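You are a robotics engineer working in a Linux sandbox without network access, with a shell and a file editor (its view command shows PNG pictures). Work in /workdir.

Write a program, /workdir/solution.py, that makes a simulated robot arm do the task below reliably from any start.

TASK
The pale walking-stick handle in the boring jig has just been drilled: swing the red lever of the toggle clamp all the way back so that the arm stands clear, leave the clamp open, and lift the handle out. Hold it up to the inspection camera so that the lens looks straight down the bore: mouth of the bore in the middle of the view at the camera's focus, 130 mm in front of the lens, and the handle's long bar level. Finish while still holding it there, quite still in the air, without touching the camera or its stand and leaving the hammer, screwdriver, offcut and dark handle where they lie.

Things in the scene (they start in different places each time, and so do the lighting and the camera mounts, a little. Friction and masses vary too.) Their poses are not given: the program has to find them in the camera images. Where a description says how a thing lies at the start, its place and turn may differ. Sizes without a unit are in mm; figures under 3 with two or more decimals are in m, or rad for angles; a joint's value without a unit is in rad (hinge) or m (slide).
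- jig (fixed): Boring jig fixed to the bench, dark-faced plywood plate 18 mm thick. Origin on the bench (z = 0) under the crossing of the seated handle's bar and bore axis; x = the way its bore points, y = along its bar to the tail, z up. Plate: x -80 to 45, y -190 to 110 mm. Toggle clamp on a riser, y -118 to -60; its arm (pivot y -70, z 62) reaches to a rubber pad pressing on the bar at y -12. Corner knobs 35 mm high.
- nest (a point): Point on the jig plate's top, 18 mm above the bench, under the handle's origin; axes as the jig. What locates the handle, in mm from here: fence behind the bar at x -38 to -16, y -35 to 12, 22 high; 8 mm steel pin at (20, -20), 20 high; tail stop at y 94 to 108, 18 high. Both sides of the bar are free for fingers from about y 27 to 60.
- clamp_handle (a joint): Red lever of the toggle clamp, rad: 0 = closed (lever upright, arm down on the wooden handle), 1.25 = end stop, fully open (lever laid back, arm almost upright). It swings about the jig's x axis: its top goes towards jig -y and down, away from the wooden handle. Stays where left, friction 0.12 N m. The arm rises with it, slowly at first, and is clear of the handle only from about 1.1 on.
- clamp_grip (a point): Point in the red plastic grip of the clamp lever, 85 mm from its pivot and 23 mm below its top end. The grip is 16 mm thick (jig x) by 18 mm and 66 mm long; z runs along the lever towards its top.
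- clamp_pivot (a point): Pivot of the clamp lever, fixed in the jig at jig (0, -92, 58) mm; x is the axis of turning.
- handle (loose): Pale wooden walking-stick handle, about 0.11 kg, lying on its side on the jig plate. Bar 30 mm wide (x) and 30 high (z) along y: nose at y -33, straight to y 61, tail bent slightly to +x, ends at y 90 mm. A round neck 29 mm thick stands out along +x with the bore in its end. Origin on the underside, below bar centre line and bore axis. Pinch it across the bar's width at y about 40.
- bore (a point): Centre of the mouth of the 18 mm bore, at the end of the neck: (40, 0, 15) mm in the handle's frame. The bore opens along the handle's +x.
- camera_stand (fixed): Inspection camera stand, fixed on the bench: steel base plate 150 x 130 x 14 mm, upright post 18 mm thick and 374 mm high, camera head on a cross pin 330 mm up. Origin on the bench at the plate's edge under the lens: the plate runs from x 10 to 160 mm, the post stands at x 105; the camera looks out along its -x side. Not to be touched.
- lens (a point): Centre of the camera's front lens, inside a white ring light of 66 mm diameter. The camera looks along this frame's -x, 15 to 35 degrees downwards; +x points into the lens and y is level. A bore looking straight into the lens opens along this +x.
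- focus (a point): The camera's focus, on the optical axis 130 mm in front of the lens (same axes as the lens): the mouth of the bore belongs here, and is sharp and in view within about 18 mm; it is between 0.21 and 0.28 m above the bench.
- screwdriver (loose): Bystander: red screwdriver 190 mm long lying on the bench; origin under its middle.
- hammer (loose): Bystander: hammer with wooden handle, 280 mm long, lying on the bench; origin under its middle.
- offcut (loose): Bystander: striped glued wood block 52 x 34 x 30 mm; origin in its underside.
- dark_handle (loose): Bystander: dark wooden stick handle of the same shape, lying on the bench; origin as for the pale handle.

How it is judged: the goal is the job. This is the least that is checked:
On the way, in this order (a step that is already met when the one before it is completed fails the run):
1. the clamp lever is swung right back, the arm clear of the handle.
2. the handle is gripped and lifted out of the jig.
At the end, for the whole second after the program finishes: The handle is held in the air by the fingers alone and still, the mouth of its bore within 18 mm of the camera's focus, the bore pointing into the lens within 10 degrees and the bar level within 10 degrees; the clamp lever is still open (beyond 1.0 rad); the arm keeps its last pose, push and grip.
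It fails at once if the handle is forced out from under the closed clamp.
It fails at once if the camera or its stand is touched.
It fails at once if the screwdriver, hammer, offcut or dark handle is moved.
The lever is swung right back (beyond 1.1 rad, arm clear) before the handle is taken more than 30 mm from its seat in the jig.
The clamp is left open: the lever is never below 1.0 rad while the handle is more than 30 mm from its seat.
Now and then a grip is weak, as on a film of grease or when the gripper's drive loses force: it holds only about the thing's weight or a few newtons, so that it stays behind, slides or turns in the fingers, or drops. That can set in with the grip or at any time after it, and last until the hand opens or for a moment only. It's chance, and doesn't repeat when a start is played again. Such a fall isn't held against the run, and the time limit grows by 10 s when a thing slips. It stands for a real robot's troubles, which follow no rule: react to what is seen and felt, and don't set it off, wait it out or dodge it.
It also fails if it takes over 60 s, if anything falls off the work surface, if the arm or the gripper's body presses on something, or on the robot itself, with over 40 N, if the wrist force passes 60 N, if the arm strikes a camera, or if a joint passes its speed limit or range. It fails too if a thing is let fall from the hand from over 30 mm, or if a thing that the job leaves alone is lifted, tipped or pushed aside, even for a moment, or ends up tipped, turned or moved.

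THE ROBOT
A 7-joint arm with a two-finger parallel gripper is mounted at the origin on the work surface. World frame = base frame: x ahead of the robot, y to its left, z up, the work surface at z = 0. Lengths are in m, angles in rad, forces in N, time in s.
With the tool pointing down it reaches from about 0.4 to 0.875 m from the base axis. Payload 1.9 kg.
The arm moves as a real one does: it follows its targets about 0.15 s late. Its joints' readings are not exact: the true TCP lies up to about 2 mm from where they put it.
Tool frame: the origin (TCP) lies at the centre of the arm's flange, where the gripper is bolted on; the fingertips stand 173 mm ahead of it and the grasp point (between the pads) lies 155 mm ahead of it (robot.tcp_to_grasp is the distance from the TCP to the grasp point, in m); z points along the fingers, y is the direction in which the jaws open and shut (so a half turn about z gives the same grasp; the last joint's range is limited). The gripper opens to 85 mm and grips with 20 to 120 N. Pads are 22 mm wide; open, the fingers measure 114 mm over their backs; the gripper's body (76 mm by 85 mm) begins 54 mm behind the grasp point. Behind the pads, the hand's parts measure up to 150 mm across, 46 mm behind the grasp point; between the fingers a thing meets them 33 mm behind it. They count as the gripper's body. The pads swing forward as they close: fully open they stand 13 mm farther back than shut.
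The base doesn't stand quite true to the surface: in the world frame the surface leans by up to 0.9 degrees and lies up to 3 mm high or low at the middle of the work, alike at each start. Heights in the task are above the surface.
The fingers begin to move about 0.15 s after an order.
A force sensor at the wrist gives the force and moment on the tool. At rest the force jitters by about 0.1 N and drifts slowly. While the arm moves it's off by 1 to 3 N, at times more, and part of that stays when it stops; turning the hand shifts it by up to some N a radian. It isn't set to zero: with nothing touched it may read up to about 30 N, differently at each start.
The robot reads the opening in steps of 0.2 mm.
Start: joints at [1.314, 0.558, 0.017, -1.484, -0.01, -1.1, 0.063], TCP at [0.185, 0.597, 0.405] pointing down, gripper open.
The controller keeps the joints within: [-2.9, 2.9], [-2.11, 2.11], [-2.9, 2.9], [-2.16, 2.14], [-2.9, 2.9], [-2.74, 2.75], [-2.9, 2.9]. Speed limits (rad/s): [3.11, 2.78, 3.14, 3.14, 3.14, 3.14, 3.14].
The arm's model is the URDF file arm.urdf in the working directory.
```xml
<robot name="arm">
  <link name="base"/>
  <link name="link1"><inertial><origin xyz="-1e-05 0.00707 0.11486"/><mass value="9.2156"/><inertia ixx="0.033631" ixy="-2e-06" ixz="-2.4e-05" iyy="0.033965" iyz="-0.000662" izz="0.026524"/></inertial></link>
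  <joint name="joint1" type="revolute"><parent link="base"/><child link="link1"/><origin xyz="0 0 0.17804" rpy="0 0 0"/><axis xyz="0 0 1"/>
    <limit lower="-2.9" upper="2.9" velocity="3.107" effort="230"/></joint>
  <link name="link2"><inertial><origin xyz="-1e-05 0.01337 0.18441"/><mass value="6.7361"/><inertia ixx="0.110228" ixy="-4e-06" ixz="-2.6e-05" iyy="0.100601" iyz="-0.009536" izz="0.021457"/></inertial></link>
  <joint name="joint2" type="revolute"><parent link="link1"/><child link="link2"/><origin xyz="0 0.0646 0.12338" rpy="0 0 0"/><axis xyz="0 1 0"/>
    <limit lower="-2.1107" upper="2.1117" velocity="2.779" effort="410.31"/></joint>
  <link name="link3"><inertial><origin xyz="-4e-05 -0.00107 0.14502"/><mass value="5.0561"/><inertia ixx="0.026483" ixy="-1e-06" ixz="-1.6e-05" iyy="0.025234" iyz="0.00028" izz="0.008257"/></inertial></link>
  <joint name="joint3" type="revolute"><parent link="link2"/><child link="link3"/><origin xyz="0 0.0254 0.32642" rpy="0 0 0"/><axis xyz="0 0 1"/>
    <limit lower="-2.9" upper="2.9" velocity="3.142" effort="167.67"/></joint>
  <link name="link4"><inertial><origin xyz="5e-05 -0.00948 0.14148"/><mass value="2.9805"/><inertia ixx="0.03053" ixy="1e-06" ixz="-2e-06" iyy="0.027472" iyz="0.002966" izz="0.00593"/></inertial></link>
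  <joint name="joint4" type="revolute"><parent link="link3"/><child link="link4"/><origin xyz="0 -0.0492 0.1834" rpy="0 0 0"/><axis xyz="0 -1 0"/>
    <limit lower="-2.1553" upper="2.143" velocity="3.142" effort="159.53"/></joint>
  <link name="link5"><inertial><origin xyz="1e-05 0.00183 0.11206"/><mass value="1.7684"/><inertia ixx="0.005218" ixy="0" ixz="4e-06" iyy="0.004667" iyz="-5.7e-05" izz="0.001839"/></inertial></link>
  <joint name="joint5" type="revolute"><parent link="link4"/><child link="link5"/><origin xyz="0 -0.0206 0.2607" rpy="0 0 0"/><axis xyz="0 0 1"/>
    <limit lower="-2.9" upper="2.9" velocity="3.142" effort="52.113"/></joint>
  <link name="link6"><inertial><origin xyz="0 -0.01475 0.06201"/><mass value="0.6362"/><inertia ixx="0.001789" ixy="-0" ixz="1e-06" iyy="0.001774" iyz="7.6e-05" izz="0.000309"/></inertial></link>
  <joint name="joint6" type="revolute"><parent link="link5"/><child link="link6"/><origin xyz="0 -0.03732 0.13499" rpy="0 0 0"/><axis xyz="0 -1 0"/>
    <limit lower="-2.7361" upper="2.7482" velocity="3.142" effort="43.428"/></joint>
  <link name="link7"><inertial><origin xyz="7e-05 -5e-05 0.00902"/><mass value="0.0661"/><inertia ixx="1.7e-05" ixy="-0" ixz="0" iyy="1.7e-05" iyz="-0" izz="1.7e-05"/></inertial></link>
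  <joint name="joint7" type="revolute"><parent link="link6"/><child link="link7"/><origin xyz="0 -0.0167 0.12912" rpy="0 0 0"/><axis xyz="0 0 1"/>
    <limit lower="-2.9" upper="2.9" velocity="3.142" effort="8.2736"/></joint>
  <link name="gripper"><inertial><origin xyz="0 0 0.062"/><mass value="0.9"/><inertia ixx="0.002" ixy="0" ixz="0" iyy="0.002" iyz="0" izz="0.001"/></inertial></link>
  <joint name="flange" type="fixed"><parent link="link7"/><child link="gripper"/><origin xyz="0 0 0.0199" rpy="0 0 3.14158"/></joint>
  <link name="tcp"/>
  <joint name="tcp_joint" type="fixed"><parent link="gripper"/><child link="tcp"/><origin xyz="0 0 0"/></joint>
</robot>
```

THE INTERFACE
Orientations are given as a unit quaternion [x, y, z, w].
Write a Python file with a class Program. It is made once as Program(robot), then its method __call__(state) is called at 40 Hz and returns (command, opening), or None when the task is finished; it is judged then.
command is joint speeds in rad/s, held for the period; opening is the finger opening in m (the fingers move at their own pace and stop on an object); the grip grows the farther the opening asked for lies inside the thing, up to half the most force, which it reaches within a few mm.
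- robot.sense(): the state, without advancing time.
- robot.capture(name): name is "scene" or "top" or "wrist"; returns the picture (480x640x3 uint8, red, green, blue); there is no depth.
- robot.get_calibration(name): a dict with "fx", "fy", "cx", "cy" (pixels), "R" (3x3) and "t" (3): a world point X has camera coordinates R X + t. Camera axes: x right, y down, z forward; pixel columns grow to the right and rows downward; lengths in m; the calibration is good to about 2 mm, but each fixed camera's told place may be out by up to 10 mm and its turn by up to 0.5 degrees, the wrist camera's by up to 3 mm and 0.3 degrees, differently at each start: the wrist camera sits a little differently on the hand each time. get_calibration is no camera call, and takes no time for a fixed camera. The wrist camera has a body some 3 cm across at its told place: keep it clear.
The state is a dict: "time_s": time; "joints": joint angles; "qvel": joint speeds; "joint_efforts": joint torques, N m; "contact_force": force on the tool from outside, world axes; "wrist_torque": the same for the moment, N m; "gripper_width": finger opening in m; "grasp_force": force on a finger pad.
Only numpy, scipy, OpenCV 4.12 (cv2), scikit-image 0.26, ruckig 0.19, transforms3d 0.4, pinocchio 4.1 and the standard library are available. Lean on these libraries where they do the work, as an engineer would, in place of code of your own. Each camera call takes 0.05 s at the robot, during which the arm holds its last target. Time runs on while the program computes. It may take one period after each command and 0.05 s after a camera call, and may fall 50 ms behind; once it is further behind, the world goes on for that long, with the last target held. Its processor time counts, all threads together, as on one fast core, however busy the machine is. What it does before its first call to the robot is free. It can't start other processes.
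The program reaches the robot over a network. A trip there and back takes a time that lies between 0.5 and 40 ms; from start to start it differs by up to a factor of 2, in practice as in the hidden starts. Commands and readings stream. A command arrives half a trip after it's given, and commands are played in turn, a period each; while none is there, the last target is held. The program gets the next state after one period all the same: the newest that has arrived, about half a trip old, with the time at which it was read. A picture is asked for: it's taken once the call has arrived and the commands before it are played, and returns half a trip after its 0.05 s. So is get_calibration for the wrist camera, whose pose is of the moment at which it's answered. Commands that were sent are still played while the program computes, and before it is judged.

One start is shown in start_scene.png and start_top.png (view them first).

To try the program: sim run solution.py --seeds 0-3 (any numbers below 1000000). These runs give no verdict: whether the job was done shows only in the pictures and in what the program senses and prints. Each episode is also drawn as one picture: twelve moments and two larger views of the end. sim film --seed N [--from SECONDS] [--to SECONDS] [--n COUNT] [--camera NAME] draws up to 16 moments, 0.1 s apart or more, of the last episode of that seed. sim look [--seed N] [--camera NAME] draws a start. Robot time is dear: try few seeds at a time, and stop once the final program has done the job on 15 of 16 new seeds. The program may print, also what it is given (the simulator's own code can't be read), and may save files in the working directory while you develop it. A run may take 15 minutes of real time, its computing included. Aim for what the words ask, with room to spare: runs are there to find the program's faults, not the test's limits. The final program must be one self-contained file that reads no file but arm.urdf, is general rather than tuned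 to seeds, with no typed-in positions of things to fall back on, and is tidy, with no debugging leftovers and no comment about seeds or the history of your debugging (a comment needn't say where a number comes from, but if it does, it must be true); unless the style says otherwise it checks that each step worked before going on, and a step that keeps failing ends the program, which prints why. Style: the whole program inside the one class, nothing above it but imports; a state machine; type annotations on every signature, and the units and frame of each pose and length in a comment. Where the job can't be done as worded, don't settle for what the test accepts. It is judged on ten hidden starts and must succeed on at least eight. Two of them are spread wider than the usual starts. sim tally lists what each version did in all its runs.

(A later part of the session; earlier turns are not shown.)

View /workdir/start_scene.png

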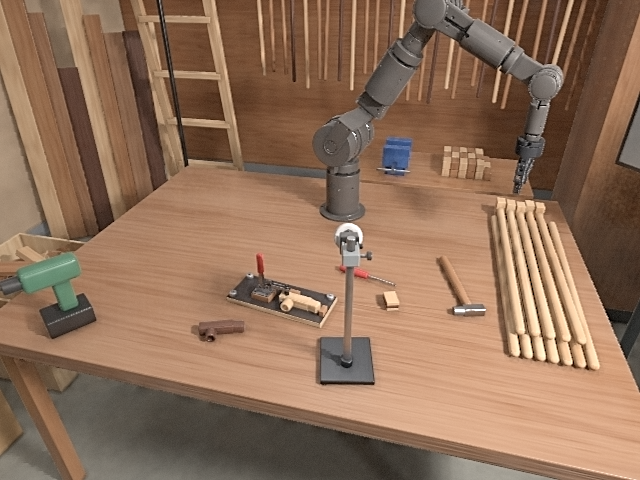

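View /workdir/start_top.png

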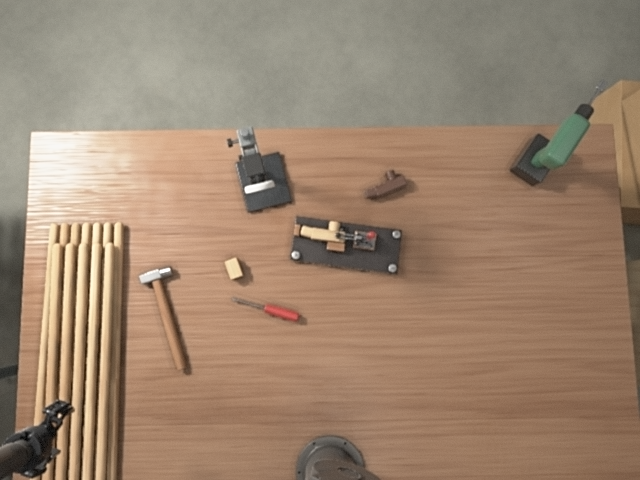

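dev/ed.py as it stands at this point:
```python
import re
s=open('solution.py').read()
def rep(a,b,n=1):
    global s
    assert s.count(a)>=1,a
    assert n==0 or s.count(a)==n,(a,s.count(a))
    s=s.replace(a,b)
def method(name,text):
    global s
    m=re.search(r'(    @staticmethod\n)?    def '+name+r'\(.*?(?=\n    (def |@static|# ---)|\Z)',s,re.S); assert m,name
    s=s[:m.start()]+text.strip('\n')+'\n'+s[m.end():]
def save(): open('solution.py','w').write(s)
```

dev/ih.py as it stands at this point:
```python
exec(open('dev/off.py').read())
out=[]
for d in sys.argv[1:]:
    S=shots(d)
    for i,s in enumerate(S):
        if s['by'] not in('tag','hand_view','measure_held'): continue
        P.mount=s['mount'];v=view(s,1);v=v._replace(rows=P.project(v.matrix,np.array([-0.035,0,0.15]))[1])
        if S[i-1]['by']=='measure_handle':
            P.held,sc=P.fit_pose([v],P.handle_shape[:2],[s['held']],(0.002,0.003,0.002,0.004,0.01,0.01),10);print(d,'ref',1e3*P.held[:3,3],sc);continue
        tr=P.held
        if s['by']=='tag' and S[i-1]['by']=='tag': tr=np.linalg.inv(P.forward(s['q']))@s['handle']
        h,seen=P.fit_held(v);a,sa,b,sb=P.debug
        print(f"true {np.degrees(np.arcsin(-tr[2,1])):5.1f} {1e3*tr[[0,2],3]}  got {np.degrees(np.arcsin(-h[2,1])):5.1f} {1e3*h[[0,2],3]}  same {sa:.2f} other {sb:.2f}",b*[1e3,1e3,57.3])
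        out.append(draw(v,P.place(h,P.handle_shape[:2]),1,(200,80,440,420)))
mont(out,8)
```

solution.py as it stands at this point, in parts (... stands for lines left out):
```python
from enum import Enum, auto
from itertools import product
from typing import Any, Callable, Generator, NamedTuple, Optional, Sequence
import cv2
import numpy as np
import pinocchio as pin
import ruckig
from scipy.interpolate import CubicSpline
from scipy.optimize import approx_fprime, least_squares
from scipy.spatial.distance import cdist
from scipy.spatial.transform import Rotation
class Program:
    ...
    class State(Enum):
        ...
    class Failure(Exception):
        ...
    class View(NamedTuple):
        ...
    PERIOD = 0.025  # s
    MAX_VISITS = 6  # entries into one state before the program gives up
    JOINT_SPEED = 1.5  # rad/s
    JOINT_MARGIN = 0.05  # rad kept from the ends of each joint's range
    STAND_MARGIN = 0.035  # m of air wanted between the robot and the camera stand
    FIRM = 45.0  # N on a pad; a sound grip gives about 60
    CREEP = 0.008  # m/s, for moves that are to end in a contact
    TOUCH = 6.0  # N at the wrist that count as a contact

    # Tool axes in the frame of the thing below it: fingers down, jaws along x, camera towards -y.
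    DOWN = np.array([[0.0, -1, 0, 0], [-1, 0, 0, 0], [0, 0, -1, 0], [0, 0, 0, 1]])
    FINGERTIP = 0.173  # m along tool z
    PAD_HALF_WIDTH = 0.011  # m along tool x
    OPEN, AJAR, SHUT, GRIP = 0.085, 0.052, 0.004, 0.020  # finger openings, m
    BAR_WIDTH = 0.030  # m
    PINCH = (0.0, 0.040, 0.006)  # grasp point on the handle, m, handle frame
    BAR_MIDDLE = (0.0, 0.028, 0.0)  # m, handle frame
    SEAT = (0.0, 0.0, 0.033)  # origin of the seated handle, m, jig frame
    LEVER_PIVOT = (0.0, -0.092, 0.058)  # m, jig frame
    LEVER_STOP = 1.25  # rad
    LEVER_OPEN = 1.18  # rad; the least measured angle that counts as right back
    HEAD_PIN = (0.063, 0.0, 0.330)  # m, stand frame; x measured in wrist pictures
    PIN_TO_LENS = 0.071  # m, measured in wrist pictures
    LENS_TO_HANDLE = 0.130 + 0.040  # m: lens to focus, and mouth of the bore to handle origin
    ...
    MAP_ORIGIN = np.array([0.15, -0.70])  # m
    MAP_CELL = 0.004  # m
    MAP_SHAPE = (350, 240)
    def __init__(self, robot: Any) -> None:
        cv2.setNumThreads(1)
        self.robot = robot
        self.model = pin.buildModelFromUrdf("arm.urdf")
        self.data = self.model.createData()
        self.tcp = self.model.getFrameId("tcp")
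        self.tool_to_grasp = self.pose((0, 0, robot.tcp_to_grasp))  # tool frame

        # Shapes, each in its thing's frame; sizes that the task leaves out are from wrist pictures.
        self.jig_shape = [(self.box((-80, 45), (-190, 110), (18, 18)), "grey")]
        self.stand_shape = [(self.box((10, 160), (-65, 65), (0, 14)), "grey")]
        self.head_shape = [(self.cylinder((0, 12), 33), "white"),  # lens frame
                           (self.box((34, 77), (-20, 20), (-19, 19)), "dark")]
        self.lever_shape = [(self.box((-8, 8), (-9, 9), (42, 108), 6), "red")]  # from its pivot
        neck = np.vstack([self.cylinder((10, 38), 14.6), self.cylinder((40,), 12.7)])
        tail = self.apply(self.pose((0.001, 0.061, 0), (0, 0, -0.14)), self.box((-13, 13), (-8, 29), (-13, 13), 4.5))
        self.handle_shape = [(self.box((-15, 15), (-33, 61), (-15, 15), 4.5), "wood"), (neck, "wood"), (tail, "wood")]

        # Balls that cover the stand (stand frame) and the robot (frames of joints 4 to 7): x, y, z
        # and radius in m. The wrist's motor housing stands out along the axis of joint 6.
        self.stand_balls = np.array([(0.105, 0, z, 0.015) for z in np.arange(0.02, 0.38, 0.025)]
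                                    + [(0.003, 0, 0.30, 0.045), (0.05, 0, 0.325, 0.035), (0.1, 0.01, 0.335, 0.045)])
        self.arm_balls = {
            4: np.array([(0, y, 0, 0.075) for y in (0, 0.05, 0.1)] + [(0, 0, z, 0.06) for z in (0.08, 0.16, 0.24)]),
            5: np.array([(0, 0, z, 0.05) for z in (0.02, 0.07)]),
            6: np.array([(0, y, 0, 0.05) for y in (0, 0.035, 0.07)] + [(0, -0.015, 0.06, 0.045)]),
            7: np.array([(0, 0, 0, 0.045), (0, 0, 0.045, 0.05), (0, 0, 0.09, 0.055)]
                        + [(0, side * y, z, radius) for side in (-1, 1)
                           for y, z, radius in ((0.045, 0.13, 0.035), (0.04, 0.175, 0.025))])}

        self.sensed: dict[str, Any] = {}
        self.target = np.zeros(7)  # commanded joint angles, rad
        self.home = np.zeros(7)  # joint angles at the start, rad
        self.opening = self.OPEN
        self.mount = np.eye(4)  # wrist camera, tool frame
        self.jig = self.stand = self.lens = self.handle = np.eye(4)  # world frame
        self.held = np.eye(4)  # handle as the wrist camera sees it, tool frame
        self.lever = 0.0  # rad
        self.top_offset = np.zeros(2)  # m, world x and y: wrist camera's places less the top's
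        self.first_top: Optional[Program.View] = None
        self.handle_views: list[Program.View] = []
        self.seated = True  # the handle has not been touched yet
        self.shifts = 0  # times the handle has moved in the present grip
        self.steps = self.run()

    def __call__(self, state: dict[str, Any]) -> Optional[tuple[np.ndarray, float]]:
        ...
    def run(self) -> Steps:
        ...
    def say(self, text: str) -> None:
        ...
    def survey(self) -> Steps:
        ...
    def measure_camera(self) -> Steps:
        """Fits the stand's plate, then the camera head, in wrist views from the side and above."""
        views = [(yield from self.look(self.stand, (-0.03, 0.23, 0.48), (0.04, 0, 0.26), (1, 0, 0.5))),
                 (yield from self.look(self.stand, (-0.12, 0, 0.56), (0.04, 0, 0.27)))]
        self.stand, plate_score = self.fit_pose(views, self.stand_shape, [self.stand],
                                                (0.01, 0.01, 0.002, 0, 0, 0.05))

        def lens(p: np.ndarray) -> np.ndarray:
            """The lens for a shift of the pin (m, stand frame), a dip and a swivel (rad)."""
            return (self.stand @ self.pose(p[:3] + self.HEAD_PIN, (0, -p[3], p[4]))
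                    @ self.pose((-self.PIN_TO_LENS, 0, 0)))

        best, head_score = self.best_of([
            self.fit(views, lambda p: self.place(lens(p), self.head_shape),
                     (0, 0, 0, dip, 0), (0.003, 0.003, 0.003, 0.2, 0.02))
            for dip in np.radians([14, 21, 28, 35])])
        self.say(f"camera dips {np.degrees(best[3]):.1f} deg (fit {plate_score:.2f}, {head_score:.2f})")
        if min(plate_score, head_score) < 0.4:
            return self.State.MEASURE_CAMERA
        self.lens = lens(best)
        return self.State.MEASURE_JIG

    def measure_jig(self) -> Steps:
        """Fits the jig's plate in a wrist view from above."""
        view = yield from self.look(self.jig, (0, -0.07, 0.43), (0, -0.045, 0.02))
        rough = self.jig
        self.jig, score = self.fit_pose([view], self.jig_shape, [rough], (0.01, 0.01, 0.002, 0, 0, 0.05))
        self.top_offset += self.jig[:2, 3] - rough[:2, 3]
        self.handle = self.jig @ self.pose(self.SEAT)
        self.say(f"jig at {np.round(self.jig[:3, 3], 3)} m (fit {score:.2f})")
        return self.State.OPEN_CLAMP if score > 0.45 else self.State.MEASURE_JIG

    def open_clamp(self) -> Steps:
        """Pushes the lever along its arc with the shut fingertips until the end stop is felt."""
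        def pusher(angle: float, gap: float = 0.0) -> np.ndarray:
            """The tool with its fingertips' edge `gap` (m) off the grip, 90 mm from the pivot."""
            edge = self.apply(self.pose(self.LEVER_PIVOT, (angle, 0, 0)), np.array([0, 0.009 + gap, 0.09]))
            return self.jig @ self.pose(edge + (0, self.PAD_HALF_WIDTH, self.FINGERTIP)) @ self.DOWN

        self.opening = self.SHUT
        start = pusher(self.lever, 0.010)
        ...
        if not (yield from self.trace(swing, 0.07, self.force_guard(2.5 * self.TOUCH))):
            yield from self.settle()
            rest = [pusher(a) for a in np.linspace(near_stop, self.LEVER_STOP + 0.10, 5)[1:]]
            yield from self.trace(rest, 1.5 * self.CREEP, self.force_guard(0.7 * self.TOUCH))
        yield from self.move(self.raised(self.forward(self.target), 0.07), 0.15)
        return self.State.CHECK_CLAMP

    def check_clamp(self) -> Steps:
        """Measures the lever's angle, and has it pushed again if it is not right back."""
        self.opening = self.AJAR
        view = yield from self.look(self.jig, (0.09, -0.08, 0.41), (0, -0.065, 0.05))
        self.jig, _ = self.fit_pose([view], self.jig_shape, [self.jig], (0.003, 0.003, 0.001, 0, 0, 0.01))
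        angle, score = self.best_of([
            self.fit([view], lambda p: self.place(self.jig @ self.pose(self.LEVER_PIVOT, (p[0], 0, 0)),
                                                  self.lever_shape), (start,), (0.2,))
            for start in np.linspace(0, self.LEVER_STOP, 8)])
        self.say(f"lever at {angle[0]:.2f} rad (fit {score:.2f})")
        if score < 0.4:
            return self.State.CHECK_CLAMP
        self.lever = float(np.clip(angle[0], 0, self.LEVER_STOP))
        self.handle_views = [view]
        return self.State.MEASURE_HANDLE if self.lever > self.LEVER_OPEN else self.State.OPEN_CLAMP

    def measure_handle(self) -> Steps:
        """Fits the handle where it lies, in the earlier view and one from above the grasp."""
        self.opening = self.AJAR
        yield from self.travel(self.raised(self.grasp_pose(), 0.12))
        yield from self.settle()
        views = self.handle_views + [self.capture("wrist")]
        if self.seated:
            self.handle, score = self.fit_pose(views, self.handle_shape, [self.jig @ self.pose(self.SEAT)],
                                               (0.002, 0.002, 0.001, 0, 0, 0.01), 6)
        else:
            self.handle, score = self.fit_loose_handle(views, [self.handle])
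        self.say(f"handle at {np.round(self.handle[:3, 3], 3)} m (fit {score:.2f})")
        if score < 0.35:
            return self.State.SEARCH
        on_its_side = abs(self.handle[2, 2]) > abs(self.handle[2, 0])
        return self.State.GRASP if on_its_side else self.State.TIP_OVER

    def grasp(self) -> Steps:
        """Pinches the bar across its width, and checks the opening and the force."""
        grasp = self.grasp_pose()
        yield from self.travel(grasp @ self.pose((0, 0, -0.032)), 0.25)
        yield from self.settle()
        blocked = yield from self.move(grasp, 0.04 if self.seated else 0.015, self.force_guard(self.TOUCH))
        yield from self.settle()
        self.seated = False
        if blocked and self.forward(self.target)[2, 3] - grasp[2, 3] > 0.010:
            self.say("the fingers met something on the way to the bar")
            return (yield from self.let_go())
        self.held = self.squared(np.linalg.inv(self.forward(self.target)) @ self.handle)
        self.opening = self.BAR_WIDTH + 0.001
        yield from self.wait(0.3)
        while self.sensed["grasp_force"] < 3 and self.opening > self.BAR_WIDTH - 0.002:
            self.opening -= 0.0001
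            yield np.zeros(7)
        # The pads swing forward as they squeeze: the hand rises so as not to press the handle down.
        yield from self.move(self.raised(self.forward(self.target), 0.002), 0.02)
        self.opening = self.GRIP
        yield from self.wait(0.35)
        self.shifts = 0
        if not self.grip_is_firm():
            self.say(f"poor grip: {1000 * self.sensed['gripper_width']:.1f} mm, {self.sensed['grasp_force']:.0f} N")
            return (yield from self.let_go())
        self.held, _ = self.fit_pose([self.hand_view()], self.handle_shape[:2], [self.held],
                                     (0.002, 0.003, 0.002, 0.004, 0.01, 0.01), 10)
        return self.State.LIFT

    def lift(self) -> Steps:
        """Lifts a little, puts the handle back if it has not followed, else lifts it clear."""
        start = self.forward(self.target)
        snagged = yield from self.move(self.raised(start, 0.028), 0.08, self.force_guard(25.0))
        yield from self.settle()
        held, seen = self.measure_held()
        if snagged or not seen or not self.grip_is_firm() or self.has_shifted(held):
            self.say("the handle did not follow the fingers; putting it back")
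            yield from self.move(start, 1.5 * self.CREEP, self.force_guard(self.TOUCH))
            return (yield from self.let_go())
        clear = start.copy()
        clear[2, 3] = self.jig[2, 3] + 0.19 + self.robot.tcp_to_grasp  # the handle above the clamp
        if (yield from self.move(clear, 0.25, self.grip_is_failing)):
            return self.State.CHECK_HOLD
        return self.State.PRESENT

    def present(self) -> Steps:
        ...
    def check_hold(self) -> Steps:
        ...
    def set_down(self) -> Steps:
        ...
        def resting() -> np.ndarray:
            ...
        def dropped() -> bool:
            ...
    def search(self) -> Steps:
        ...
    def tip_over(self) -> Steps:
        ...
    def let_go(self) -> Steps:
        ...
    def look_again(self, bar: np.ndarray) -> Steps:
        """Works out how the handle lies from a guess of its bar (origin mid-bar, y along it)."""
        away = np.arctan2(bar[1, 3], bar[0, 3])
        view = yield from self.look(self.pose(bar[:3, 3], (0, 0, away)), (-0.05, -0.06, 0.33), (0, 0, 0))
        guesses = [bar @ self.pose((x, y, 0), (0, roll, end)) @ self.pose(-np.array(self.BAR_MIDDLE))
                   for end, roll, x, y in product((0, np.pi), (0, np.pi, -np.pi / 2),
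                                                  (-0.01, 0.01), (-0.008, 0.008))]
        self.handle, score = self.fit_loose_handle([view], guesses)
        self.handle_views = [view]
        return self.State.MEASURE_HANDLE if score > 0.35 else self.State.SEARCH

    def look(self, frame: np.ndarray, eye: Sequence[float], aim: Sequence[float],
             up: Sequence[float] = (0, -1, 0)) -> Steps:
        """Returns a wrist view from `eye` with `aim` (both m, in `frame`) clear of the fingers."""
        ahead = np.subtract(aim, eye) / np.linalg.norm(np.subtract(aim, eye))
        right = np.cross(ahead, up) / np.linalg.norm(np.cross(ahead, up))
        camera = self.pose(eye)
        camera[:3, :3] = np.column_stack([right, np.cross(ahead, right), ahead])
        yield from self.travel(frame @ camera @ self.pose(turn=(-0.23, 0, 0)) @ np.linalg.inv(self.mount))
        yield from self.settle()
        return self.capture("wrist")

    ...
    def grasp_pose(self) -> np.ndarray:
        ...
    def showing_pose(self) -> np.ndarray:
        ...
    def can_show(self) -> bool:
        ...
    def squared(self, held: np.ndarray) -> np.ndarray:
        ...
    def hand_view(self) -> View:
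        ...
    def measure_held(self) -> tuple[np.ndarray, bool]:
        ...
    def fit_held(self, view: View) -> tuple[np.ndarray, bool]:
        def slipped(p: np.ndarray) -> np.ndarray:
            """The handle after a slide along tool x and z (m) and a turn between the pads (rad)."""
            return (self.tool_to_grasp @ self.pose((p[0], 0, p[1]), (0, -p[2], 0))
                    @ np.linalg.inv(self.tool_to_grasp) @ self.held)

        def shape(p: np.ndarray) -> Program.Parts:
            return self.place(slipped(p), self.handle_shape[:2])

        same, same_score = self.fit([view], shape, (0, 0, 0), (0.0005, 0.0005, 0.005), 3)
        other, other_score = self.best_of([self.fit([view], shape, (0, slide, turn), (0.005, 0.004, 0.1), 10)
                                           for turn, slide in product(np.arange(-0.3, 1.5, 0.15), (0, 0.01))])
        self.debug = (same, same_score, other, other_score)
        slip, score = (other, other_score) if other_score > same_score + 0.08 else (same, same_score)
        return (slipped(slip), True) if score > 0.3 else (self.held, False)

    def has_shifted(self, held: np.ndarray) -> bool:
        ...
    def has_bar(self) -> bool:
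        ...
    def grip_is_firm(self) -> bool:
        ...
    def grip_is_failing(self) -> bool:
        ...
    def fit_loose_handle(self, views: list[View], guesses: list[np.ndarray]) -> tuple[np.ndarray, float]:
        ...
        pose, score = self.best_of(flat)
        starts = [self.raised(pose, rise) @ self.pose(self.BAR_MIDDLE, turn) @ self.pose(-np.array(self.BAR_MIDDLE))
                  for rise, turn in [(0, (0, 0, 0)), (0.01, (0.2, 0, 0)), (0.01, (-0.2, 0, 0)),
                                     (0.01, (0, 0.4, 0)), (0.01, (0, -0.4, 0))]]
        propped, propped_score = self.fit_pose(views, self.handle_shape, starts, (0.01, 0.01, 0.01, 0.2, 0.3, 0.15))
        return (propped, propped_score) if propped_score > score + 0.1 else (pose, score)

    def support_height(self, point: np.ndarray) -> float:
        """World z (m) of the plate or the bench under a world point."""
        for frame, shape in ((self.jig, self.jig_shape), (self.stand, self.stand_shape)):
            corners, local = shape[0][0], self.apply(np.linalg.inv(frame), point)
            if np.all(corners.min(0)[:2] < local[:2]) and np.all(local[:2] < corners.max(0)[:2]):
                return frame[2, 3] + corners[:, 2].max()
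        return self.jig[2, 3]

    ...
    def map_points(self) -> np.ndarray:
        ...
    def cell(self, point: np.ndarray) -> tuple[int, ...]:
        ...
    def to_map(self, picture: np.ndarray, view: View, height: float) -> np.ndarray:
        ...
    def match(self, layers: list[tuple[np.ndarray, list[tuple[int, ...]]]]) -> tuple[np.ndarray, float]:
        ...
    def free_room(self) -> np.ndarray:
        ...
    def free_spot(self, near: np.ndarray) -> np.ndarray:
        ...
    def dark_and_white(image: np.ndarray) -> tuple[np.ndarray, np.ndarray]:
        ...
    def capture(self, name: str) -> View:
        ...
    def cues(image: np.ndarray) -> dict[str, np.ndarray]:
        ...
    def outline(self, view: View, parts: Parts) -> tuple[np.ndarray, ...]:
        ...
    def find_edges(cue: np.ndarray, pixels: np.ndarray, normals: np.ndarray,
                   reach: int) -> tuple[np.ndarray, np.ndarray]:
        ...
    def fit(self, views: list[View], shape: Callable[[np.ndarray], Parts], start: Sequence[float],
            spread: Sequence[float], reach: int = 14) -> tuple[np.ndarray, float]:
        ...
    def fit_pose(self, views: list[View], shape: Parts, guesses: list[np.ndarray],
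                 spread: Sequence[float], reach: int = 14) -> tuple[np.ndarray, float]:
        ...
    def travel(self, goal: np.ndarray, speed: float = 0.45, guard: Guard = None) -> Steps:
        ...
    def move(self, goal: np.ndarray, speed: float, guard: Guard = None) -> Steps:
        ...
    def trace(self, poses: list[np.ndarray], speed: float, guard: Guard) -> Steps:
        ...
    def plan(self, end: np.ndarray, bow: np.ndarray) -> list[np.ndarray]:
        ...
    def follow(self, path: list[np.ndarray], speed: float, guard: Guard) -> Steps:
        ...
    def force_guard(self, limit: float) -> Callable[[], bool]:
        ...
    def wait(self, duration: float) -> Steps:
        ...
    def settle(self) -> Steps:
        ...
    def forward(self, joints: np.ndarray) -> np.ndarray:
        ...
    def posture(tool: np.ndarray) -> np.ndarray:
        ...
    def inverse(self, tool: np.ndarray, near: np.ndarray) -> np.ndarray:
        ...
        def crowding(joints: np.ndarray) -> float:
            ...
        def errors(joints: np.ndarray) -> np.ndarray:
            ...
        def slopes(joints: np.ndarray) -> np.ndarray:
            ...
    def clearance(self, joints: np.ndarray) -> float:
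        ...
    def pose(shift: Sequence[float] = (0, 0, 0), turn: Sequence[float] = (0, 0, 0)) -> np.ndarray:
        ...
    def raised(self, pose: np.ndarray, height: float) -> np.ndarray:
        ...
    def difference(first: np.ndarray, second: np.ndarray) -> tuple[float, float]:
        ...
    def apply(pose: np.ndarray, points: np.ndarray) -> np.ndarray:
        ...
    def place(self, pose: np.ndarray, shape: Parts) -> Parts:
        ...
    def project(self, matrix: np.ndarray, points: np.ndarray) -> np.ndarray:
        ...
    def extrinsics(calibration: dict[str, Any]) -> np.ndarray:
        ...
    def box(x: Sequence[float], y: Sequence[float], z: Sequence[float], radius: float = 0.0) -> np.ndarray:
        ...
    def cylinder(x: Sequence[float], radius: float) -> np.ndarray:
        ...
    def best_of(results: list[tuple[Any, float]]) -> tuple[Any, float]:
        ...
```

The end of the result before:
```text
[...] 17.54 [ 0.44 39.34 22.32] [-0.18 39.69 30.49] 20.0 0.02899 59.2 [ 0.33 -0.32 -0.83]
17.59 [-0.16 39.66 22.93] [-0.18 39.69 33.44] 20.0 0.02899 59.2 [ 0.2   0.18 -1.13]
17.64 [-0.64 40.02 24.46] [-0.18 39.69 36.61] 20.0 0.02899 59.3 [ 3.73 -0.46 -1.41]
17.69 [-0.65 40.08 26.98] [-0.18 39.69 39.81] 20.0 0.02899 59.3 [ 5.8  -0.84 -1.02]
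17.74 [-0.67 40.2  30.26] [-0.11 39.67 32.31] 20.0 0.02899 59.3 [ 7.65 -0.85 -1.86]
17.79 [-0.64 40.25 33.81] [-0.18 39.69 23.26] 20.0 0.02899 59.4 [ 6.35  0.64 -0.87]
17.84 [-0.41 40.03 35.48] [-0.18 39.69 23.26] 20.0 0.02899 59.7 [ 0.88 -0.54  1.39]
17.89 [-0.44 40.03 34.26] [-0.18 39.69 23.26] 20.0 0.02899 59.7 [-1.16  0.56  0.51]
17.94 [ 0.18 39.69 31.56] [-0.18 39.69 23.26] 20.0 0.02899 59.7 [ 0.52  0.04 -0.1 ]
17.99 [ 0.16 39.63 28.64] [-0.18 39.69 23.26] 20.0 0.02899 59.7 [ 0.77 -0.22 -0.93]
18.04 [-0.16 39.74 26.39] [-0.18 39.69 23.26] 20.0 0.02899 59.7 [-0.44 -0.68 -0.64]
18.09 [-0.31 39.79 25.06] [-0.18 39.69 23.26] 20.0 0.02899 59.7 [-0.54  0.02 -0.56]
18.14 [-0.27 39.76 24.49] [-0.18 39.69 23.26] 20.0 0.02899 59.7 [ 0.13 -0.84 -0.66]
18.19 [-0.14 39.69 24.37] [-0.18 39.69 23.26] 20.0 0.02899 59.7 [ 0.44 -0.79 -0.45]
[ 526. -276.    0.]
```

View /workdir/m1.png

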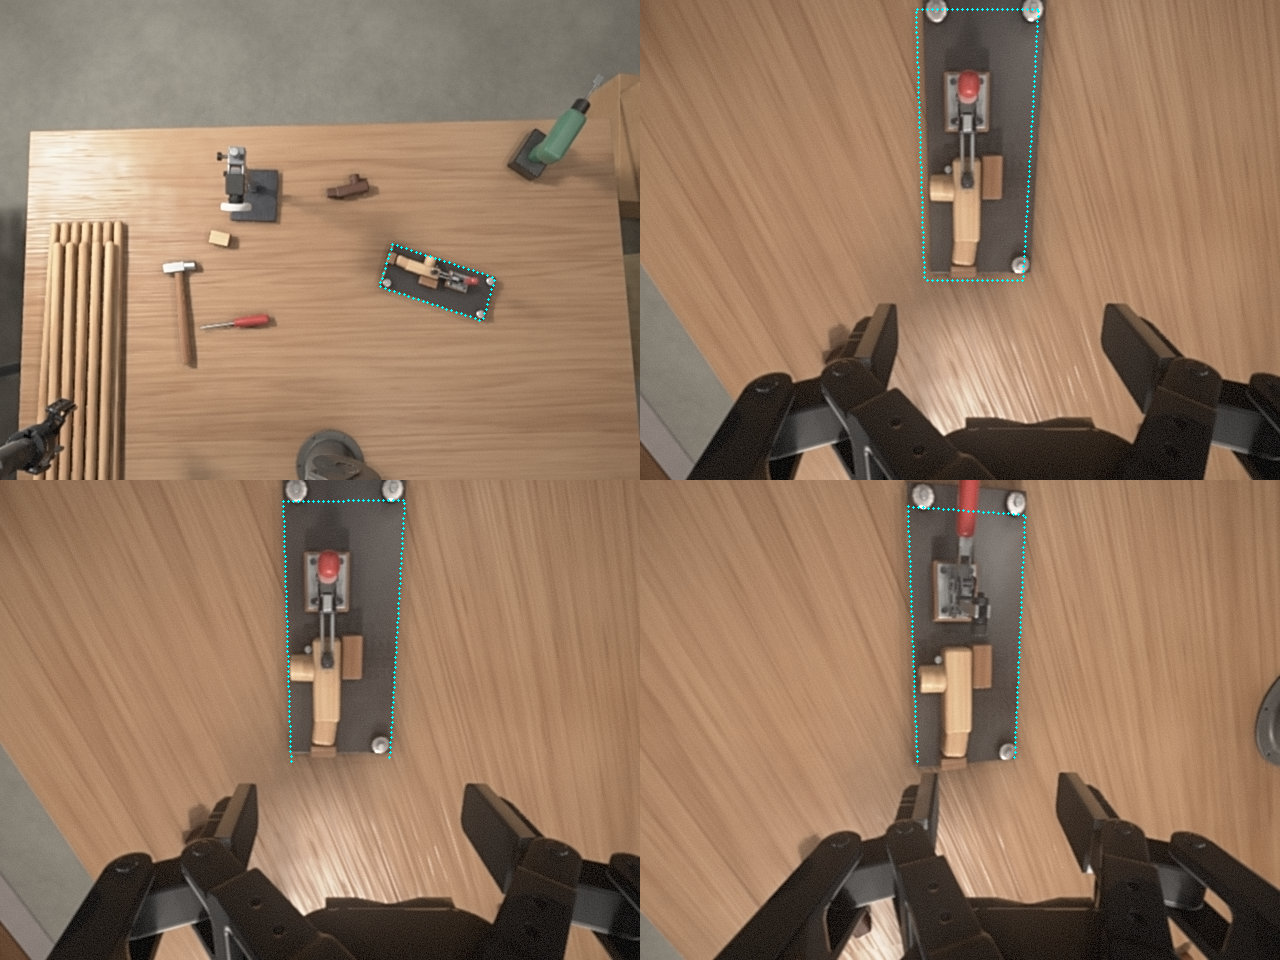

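```bash
cd /workdir; python - <<'E'
exec(open('dev/ed.py').read())
method('measure_jig','''
    def measure_jig(self) -> Steps:
        """Fits the jig's plate, lever and handle together in a wrist view from above."""
        view = yield from self.look(self.jig, (0, -0.05, 0.49), (0, -0.045, 0.02))
        rough = self.jig
        shape = self.jig_shape + self.lever_parts(self.lever) + self.place(self.pose(self.SEAT), self.handle_shape)
        jig, score = self.fit_pose([view], shape, self.around(rough, 0.012), (0.01, 0.01, 0.002, 0, 0, 0.05))
        self.say(f"jig at {np.round(jig[:3, 3], 3)} m (fit {score:.2f})")
        if score < self.GOOD_FIT:
            return self.State.MEASURE_JIG
        self.top_offset += jig[:2, 3] - rough[:2, 3]
        self.jig, self.handle = jig, jig @ self.pose(self.SEAT)
        return self.State.OPEN_CLAMP
''')
method('check_clamp','''
    def check_clamp(self) -> Steps:
        """Measures the lever's angle, and has it pushed again if it is not right back."""
        self.opening = self.AJAR
        view = yield from self.look(self.jig, (0.10, -0.06, 0.47), (0, -0.075, 0.05))
        self.jig, _ = self.fit_pose([view], self.jig_shape, [self.jig], (0.003, 0.003, 0.001, 0, 0, 0.01), 6)
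        angle, score = self.best_of([
            self.fit([view], lambda p: self.place(self.jig, self.lever_parts(p[0])), (start,), (0.2,))
            for start in np.linspace(0, self.LEVER_STOP, 8)])
        self.say(f"lever at {angle[0]:.2f} rad (fit {score:.2f})")
        if score < self.GOOD_FIT:
            return self.State.CHECK_CLAMP
        self.lever = float(np.clip(angle[0], 0, self.LEVER_STOP))
        self.handle_views = [view]
        return self.State.MEASURE_HANDLE if self.lever > self.LEVER_OPEN else self.State.OPEN_CLAMP
''')
rep('''    def support_height(''','''    def lever_parts(self, angle: float) -> Parts:
        """The lever's red grip in the jig frame, swung back by `angle` (rad)."""
        return self.place(self.pose(self.LEVER_PIVOT, (angle, 0, 0)), self.lever_shape)

    def support_height(''')
rep('''    @staticmethod
    def difference(''','''    def around(self, pose: np.ndarray, step: float) -> list[np.ndarray]:
        """A pose and its eight neighbours `step` (m) apart in its own x and y."""
        return [pose @ self.pose((x, y, 0)) for x, y in product((0, -step, step), repeat=2)]

    @staticmethod
    def difference(''')
rep('''    TOUCH = 6.0  # N at the wrist that count as a contact
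''','''    TOUCH = 6.0  # N at the wrist that count as a contact
    GOOD_FIT = 0.6  # share of an outline that must lie on edges for a fit to be believed
''')
rep("self.stand_shape, [self.stand],","self.stand_shape, self.around(self.stand, 0.012),")
rep("turn=(-0.23, 0, 0)","turn=(-0.26, 0, 0)")
rep("if score < 0.35:","if score < self.GOOD_FIT:")
rep("if score > 0.35 else","if score > self.GOOD_FIT else")
rep("if score > 0.3 else","if score > self.GOOD_FIT else")
rep("self.raised(self.forward(self.target), 0.002), 0.02)","self.raised(self.forward(self.target), 0.004), 0.02)")
rep('''        self.opening = self.BAR_WIDTH + 0.001
''','''        self.empty_force = self.sensed["contact_force"][2]
        self.opening = self.BAR_WIDTH + 0.001
''')
rep('''        self.shifts = 0  # times''','''        self.empty_force = 0.0  # N along world z that the wrist read just before the grip
        self.shifts = 0  # times''')
rep('''self.raised(start, 0.028), 0.08, self.force_guard(25.0))''','''self.raised(start, 0.026), 0.05,
                                       lambda: self.empty_force - self.sensed["contact_force"][2] > 20)''')
rep('''        self.held, _ = self.fit_pose([self.hand_view()], self.handle_shape[:2], [self.held],
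                                     (0.002, 0.003, 0.002, 0.004, 0.01, 0.01), 10)
''','''        self.held, score = self.fit_pose([self.hand_view()], self.handle_shape[:2], self.around(self.held, 0.003),
                                         (0.002, 0.004, 0.002, 0.004, 0.01, 0.01), 10)
        if score < self.GOOD_FIT:
            self.say("the handle is not seen where it should be between the fingers")
            return (yield from self.let_go())
''')
save()
E
sed -i "s/\[s\['held'\]\],(0.002,0.003/[s['held']@P.pose((0,-.022*('19763' in d),0))],(0.002,0.003/; s/tr=np.linalg.inv(P.forward(s\['q'\]))@s\['handle'\]/tr=np.linalg.inv(P.forward(s['q']))@s['handle']@P.pose((0,-.0245*('19763' in d),0))/" dev/ih.py; python dev/ih.py runs/19763*
```

View /workdir/m1.png

```text
runs/19763_431.76 ref [ 60.14   0.42 160.05] 0.9444210529327393
true   0.0 [ 60.14 160.05]  got   0.0 [ 60.17 160.17]  same 0.95 other 0.95 [0.04 0.18 0.  ]
true   0.0 [ 60.14 160.05]  got   0.1 [ 59.95 160.74]  same 0.88 other 0.87 [-0.22  1.01 -0.15]
true   0.1 [ 61.63 159.78]  got  -0.0 [ 60.   160.22]  same 0.90 other 0.91 [-0.17  0.87 -0.66]
true   0.1 [ 61.83 163.32]  got   2.6 [ 59.92 166.29]  same 0.35 other 0.77 [0.08 3.54 2.58]
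true   4.1 [ 60.5  168.82]  got   2.6 [ 59.27 169.31]  same 0.30 other 0.94 [-0.56  6.55  2.59]
true   8.1 [ 59.73 172.7 ]  got   8.0 [ 58.55 172.66]  same 0.34 other 0.91 [-0.27  4.33  7.97]
true  15.0 [ 56.74 180.47]  got  13.6 [ 55.72 180.22]  same 0.32 other 0.90 [-1.47  6.16 13.62]
true  28.8 [ 47.41 195.52]  got  27.4 [ 46.58 196.52]  same 0.36 other 0.88 [-4.35  9.42 27.38]
true  43.0 [ 36.42 205.97]  got  44.0 [ 34.97 206.24]  same 0.30 other 0.81 [-4.58  5.92 44.  ]
true   5.8 [ 60.01 178.95]  got   0.0 [ 60.14 160.05]  same 0.27 other 0.50 [ -0.98  12.83 -11.58]
true  -5.6 [ 62.11 159.88]  got   0.0 [ 60.14 160.05]  same 0.33 other 0.52 [  0.76   5.85 -15.99]
```

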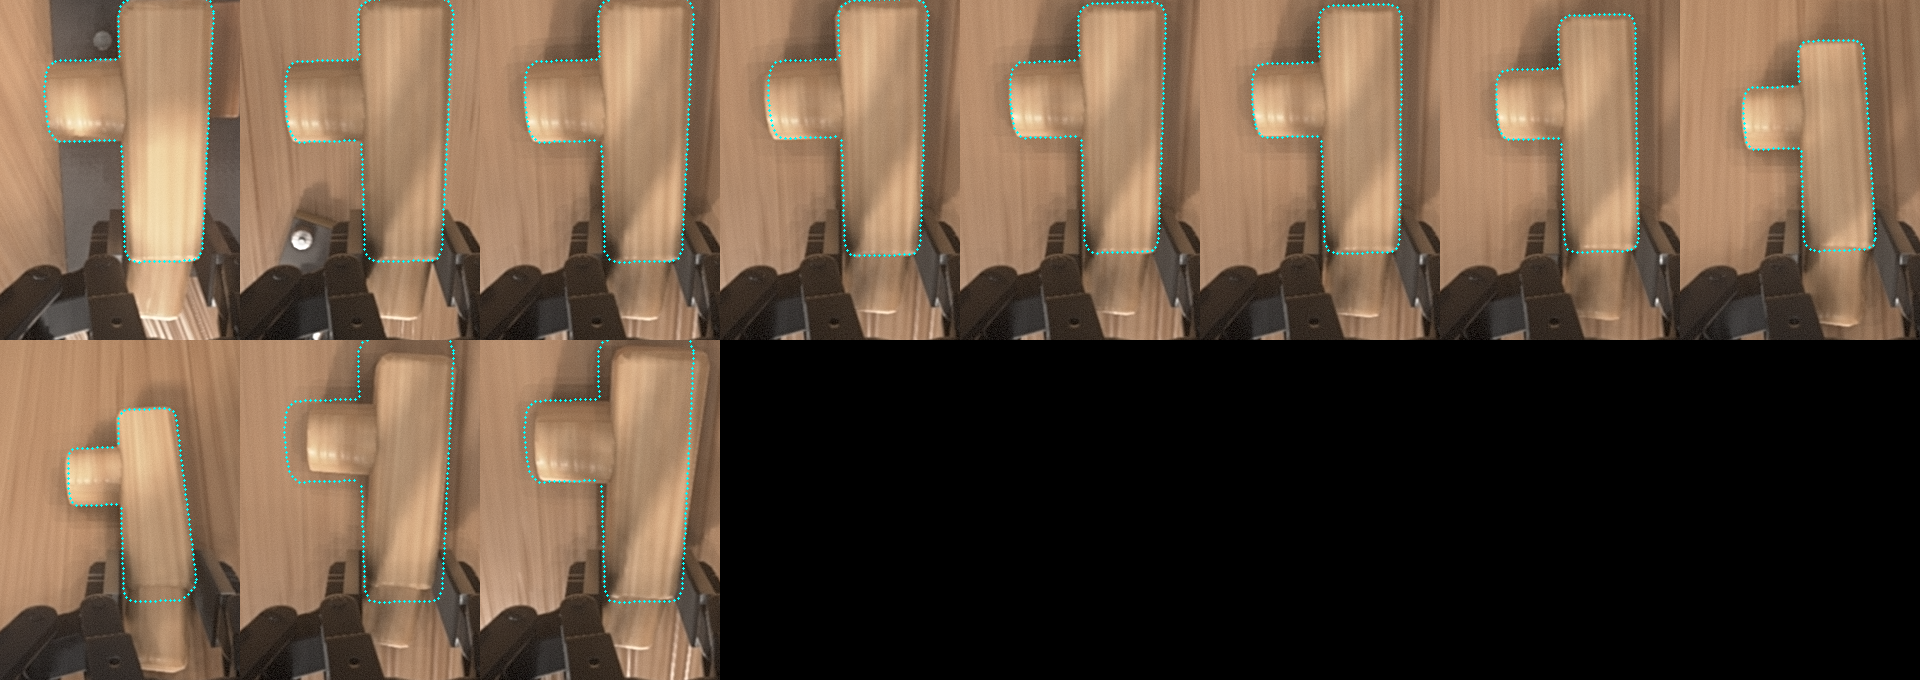

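```bash
cd /workdir; cat > dev/dry.py <<'E'
exec(open('dev/off.py').read())
import time,io,contextlib
from multiprocessing import Pool
S0=shots('runs/19498_416.35');MOUNT=S0[3]['mount']
class D(Program):
    def survey(s):
        s.mount=MOUNT;s.jig=s.J;s.stand=s.S;s.first_top=view(S0[0]);yield np.zeros(7);return s.State.MEASURE_CAMERA
    def capture(s,n): s.marks.append((s.t,));return None
    def hand_view(s): return None
    def fit_pose(s,v,sh,g,*a): return g[0],1.
    def fit(s,v,sh,start,sp,*a): return (np.array([0,0,0,s.dip,0]) if len(start)==5 else np.array([1.25])),1.
    def measure_held(s): return s.held,True
    def follow(s,path,speed,guard):
        r=yield from super().follow(path,speed,guard); return r
    def inverse(s,T,near):
        q=super().inverse(T,near); d,a=s.difference(s.forward(q),T)
        import sys
        if sys._getframe(1).f_code.co_name!='plan' and sys._getframe(3).f_code.co_name!='look' and sys._getframe(2).f_code.co_name!='look': s.err=max(s.err,(d+.3*a,sys._getframe(2).f_code.co_name))
        return q
    def present(s):
        if s.loose and not hasattr(s,'once'):
            s.once=1;s.seated=False;s.handle=s.loose[0];s.opening=s.AJAR
            yield from s.travel(s.forward(s.home),.6)
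            s.fit_loose_handle=lambda v,g:(s.loose[0],1.)
            return (yield from s.look_again(s.pose(s.handle[:3,3])))
        return (yield from super().present())
def one(seed):
    r=np.random.default_rng(seed);p=D(R());p.marks=[];p.err=(0,'');u=r.uniform
    while True:
        j=(u(.39,.67),u(-.3,.02),u(-.6,.6));st=(u(.57,.75),u(.08,.31),u(-.15,.5))
        p.J=p.pose((*j[:2],0),(0,0,j[2]));p.S=p.pose((*st[:2],0),(0,0,st[2]))
        a=p.apply(p.J,np.array([(x,.11,0) for x in(-.08,0,.045)]));b=p.apply(np.linalg.inv(p.S),a)
        if np.hypot(np.maximum(np.abs(b[:,0]-.085)-.075,0),np.maximum(np.abs(b[:,1])-.065,0)).min()>.025 and np.hypot(*st[:2])>.63:break
    p.dip=u(.26,.61);p.loose=None
    if len(sys.argv)>2: p.loose=[p.S@p.pose((u(-.25,-.08),u(-.12,.12),.015),(0,np.pi*r.integers(2),u(-3.14,3.14)))]
    q=np.array([1.314,.558,.017,-1.484,-.01,-1.1,.063]);p.t=0;cl=1;vm=0;am=0;v0=0;lo=1;zmin=1;t0=time.process_time();o=io.StringIO()
    with contextlib.redirect_stdout(o):
      while True:
        g=p.opening<.03 and p.opening>.01
        c=p(dict(time_s=p.t,joints=q,qvel=np.zeros(7),contact_force=np.zeros(3),gripper_width=.03 if g else p.opening,grasp_force=60*g))
        if c is None:break
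        q=q+c[0]*.025;p.t+=.025;vm=max(vm,np.abs(c[0]).max());am=max(am,np.abs(c[0]-v0).max()/.025);v0=c[0]
        if int(p.t*40)%3==0: cl=min(cl,p.clearance(q));p.forward(q);zmin=min(zmin,p.data.oMi[4].translation[2]);lo=min(lo,(p.model.upperPositionLimit-q).min(),(q-p.model.lowerPositionLimit).min())
    last=o.getvalue().strip().split('\n')[-1]
    bad='done' not in last or cl<.015 or p.err[0]>.002 or lo<.025 or zmin<.4 or am>25
    return bad,f"{seed} {np.array(j)} {np.array(st)} dip {p.dip:.2f} t {p.t:.1f} cl {cl*1e3:.0f} err {p.err[0]*1e3:.1f} {p.err[1]} v {vm:.1f} a {am:.0f} lim {lo:.3f} elbow {zmin:.2f} cpu {time.process_time()-t0:.1f} {last[8:70] if 'done' not in last else ''}"
if __name__=='__main__':
    with Pool(4) as pl: R_=pl.map(one,range(int(sys.argv[1])))
    for b,t in R_[:3]: print(t)
    print('bad',sum(b for b,t in R_))
    for b,t in R_:
        if b: print(t)
E
export OMP_NUM_THREADS=1 OPENBLAS_NUM_THREADS=1; python dev/dry.py 160; python dev/dry.py 80 loose
```

```text
0 [ 0.57 -0.21 -0.55] [0.57 0.27 0.44] dip 0.47 t 22.6 cl 58 err 0.1 present v 1.5 a 5 lim 0.050 elbow 0.65 cpu 0.3 
1 [ 0.53  0.   -0.43] [0.74 0.15 0.13] dip 0.55 t 21.6 cl 62 err 0.0 present v 1.5 a 5 lim 0.164 elbow 0.68 cpu 0.3 
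2 [ 0.44 -0.28 -0.27] [ 0.69  0.21 -0.05] dip 0.41 t 23.6 cl 62 err 0.0 present v 1.5 a 4 lim 0.125 elbow 0.62 cpu 0.3 
bad 2
76 [0.62 0.02 0.22] [0.7  0.1  0.05] dip 0.46 t 11.8 cl 35 err 0.0 open_clamp v 1.5 a 9 lim 0.542 elbow 0.66 cpu 0.3  giving up in CHECK_CLAMP: the arm would come too close to the
141 [ 0.6   0.02 -0.6 ] [0.6  0.2  0.24] dip 0.39 t 22.0 cl 9 err 0.4 grasp v 1.9 a 18 lim 0.045 elbow 0.65 cpu 0.4 
0 [ 0.57 -0.21 -0.55] [0.57 0.27 0.44] dip 0.47 t 34.9 cl 37 err 0.1 present v 1.5 a 10 lim 0.049 elbow 0.65 cpu 0.6 
1 [ 0.53  0.   -0.43] [0.74 0.15 0.13] dip 0.55 t 34.6 cl 62 err 0.0 present v 1.5 a 5 lim 0.164 elbow 0.67 cpu 0.5 
2 [ 0.44 -0.28 -0.27] [ 0.69  0.21 -0.05] dip 0.41 t 37.6 cl 32 err 0.0 present v 1.8 a 30 lim 0.050 elbow 0.62 cpu 0.6 
bad 20
2 [ 0.44 -0.28 -0.27] [ 0.69  0.21 -0.05] dip 0.41 t 37.6 cl 32 err 0.0 present v 1.8 a 30 lim 0.050 elbow 0.62 cpu 0.6 
3 [ 0.41 -0.22  0.36] [0.67 0.1  0.13] dip 0.43 t 34.3 cl 65 err 0.0 present v 1.6 a 27 lim 0.042 elbow 0.68 cpu 0.5 
10 [ 0.58 -0.03 -0.09] [0.74 0.27 0.07] dip 0.46 t 37.9 cl 11 err 0.3 lift v 1.5 a 5 lim 0.266 elbow 0.58 cpu 0.6 
11 [ 0.41 -0.26  0.54] [0.68 0.16 0.18] dip 0.49 t 35.5 cl 64 err 0.0 present v 1.8 a 27 lim 0.036 elbow 0.68 cpu 0.6 
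15 [ 0.59 -0.19 -0.05] [0.75 0.26 0.4 ] dip 0.45 t 36.6 cl 8 err 0.4 grasp v 1.5 a 14 lim 0.047 elbow 0.47 cpu 0.8 
20 [ 0.47 -0.15 -0.45] [ 0.66  0.17 -0.1 ] dip 0.29 t 24.0 cl 46 err 0.5 measure_handle v 1.5 a 5 lim 0.059 elbow 0.65 cpu 0.6  giving up in MEASURE_HANDLE: the arm would come too close to 
25 [ 0.44 -0.3  -0.34] [ 0.64  0.08 -0.02] dip 0.61 t 35.5 cl 39 err 0.1 present v 1.7 a 25 lim 0.043 elbow 0.69 cpu 0.6 
32 [ 0.43 -0.12 -0.15] [0.63 0.24 0.48] dip 0.60 t 36.7 cl 38 err 3.7 present v 1.5 a 30 lim 0.048 elbow 0.66 cpu 0.7 
36 [ 0.44 -0.17  0.47] [0.64 0.24 0.18] dip 0.45 t 24.1 cl 43 err 0.5 measure_handle v 1.7 a 31 lim 0.048 elbow 0.69 cpu 0.7  giving up in MEASURE_HANDLE: the arm would come too close to 
42 [ 0.61 -0.16  0.43] [0.7  0.1  0.48] dip 0.53 t 36.9 cl 13 err 0.3 grasp v 1.6 a 24 lim 0.096 elbow 0.56 cpu 0.7 
44 [ 0.42 -0.22 -0.11] [0.74 0.12 0.41] dip 0.32 t 35.7 cl 69 err 0.0 grasp v 1.7 a 28 lim 0.044 elbow 0.66 cpu 0.6 
47 [ 0.6  -0.06 -0.04] [0.59 0.3  0.06] dip 0.33 t 34.3 cl 1 err 0.4 lift v 1.5 a 5 lim 0.182 elbow 0.65 cpu 0.6 
49 [ 0.49 -0.11 -0.13] [ 0.68  0.23 -0.14] dip 0.53 t 36.2 cl 13 err 0.3 lift v 1.5 a 10 lim 0.050 elbow 0.57 cpu 0.7 
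55 [ 0.62 -0.02 -0.34] [0.61 0.19 0.34] dip 0.51 t 26.0 cl 2 err 0.7 grasp v 1.5 a 16 lim 0.047 elbow 0.57 cpu 0.9  giving up in GRASP: the arm would come too close to the camer
57 [ 0.58 -0.15  0.41] [ 0.63  0.17 -0.05] dip 0.41 t 38.7 cl 17 err 0.2 lift v 1.7 a 25 lim 0.050 elbow 0.64 cpu 0.8 
60 [ 0.48 -0.29 -0.53] [0.75 0.28 0.21] dip 0.60 t 24.8 cl 20 err 0.5 measure_handle v 1.6 a 26 lim 0.050 elbow 0.63 cpu 0.7  giving up in MEASURE_HANDLE: the arm would come too close to 
65 [ 0.4  -0.13 -0.15] [0.61 0.3  0.24] dip 0.36 t 36.2 cl 67 err 0.0 grasp v 1.6 a 26 lim 0.049 elbow 0.69 cpu 0.6 
71 [ 0.46 -0.13  0.31] [ 0.68  0.13 -0.12] dip 0.44 t 35.3 cl 65 err 0.0 present v 1.6 a 31 lim 0.048 elbow 0.66 cpu 0.6 
75 [ 0.45 -0.25  0.2 ] [0.69 0.29 0.34] dip 0.58 t 34.4 cl 35 err 0.0 present v 1.8 a 30 lim 0.048 elbow 0.60 cpu 0.6 
76 [0.62 0.02 0.22] [0.7  0.1  0.05] dip 0.46 t 11.8 cl 35 err 0.0 open_clamp v 1.5 a 9 lim 0.542 elbow 0.66 cpu 0.3  giving up in CHECK_CLAMP: the arm would come too close to the
```

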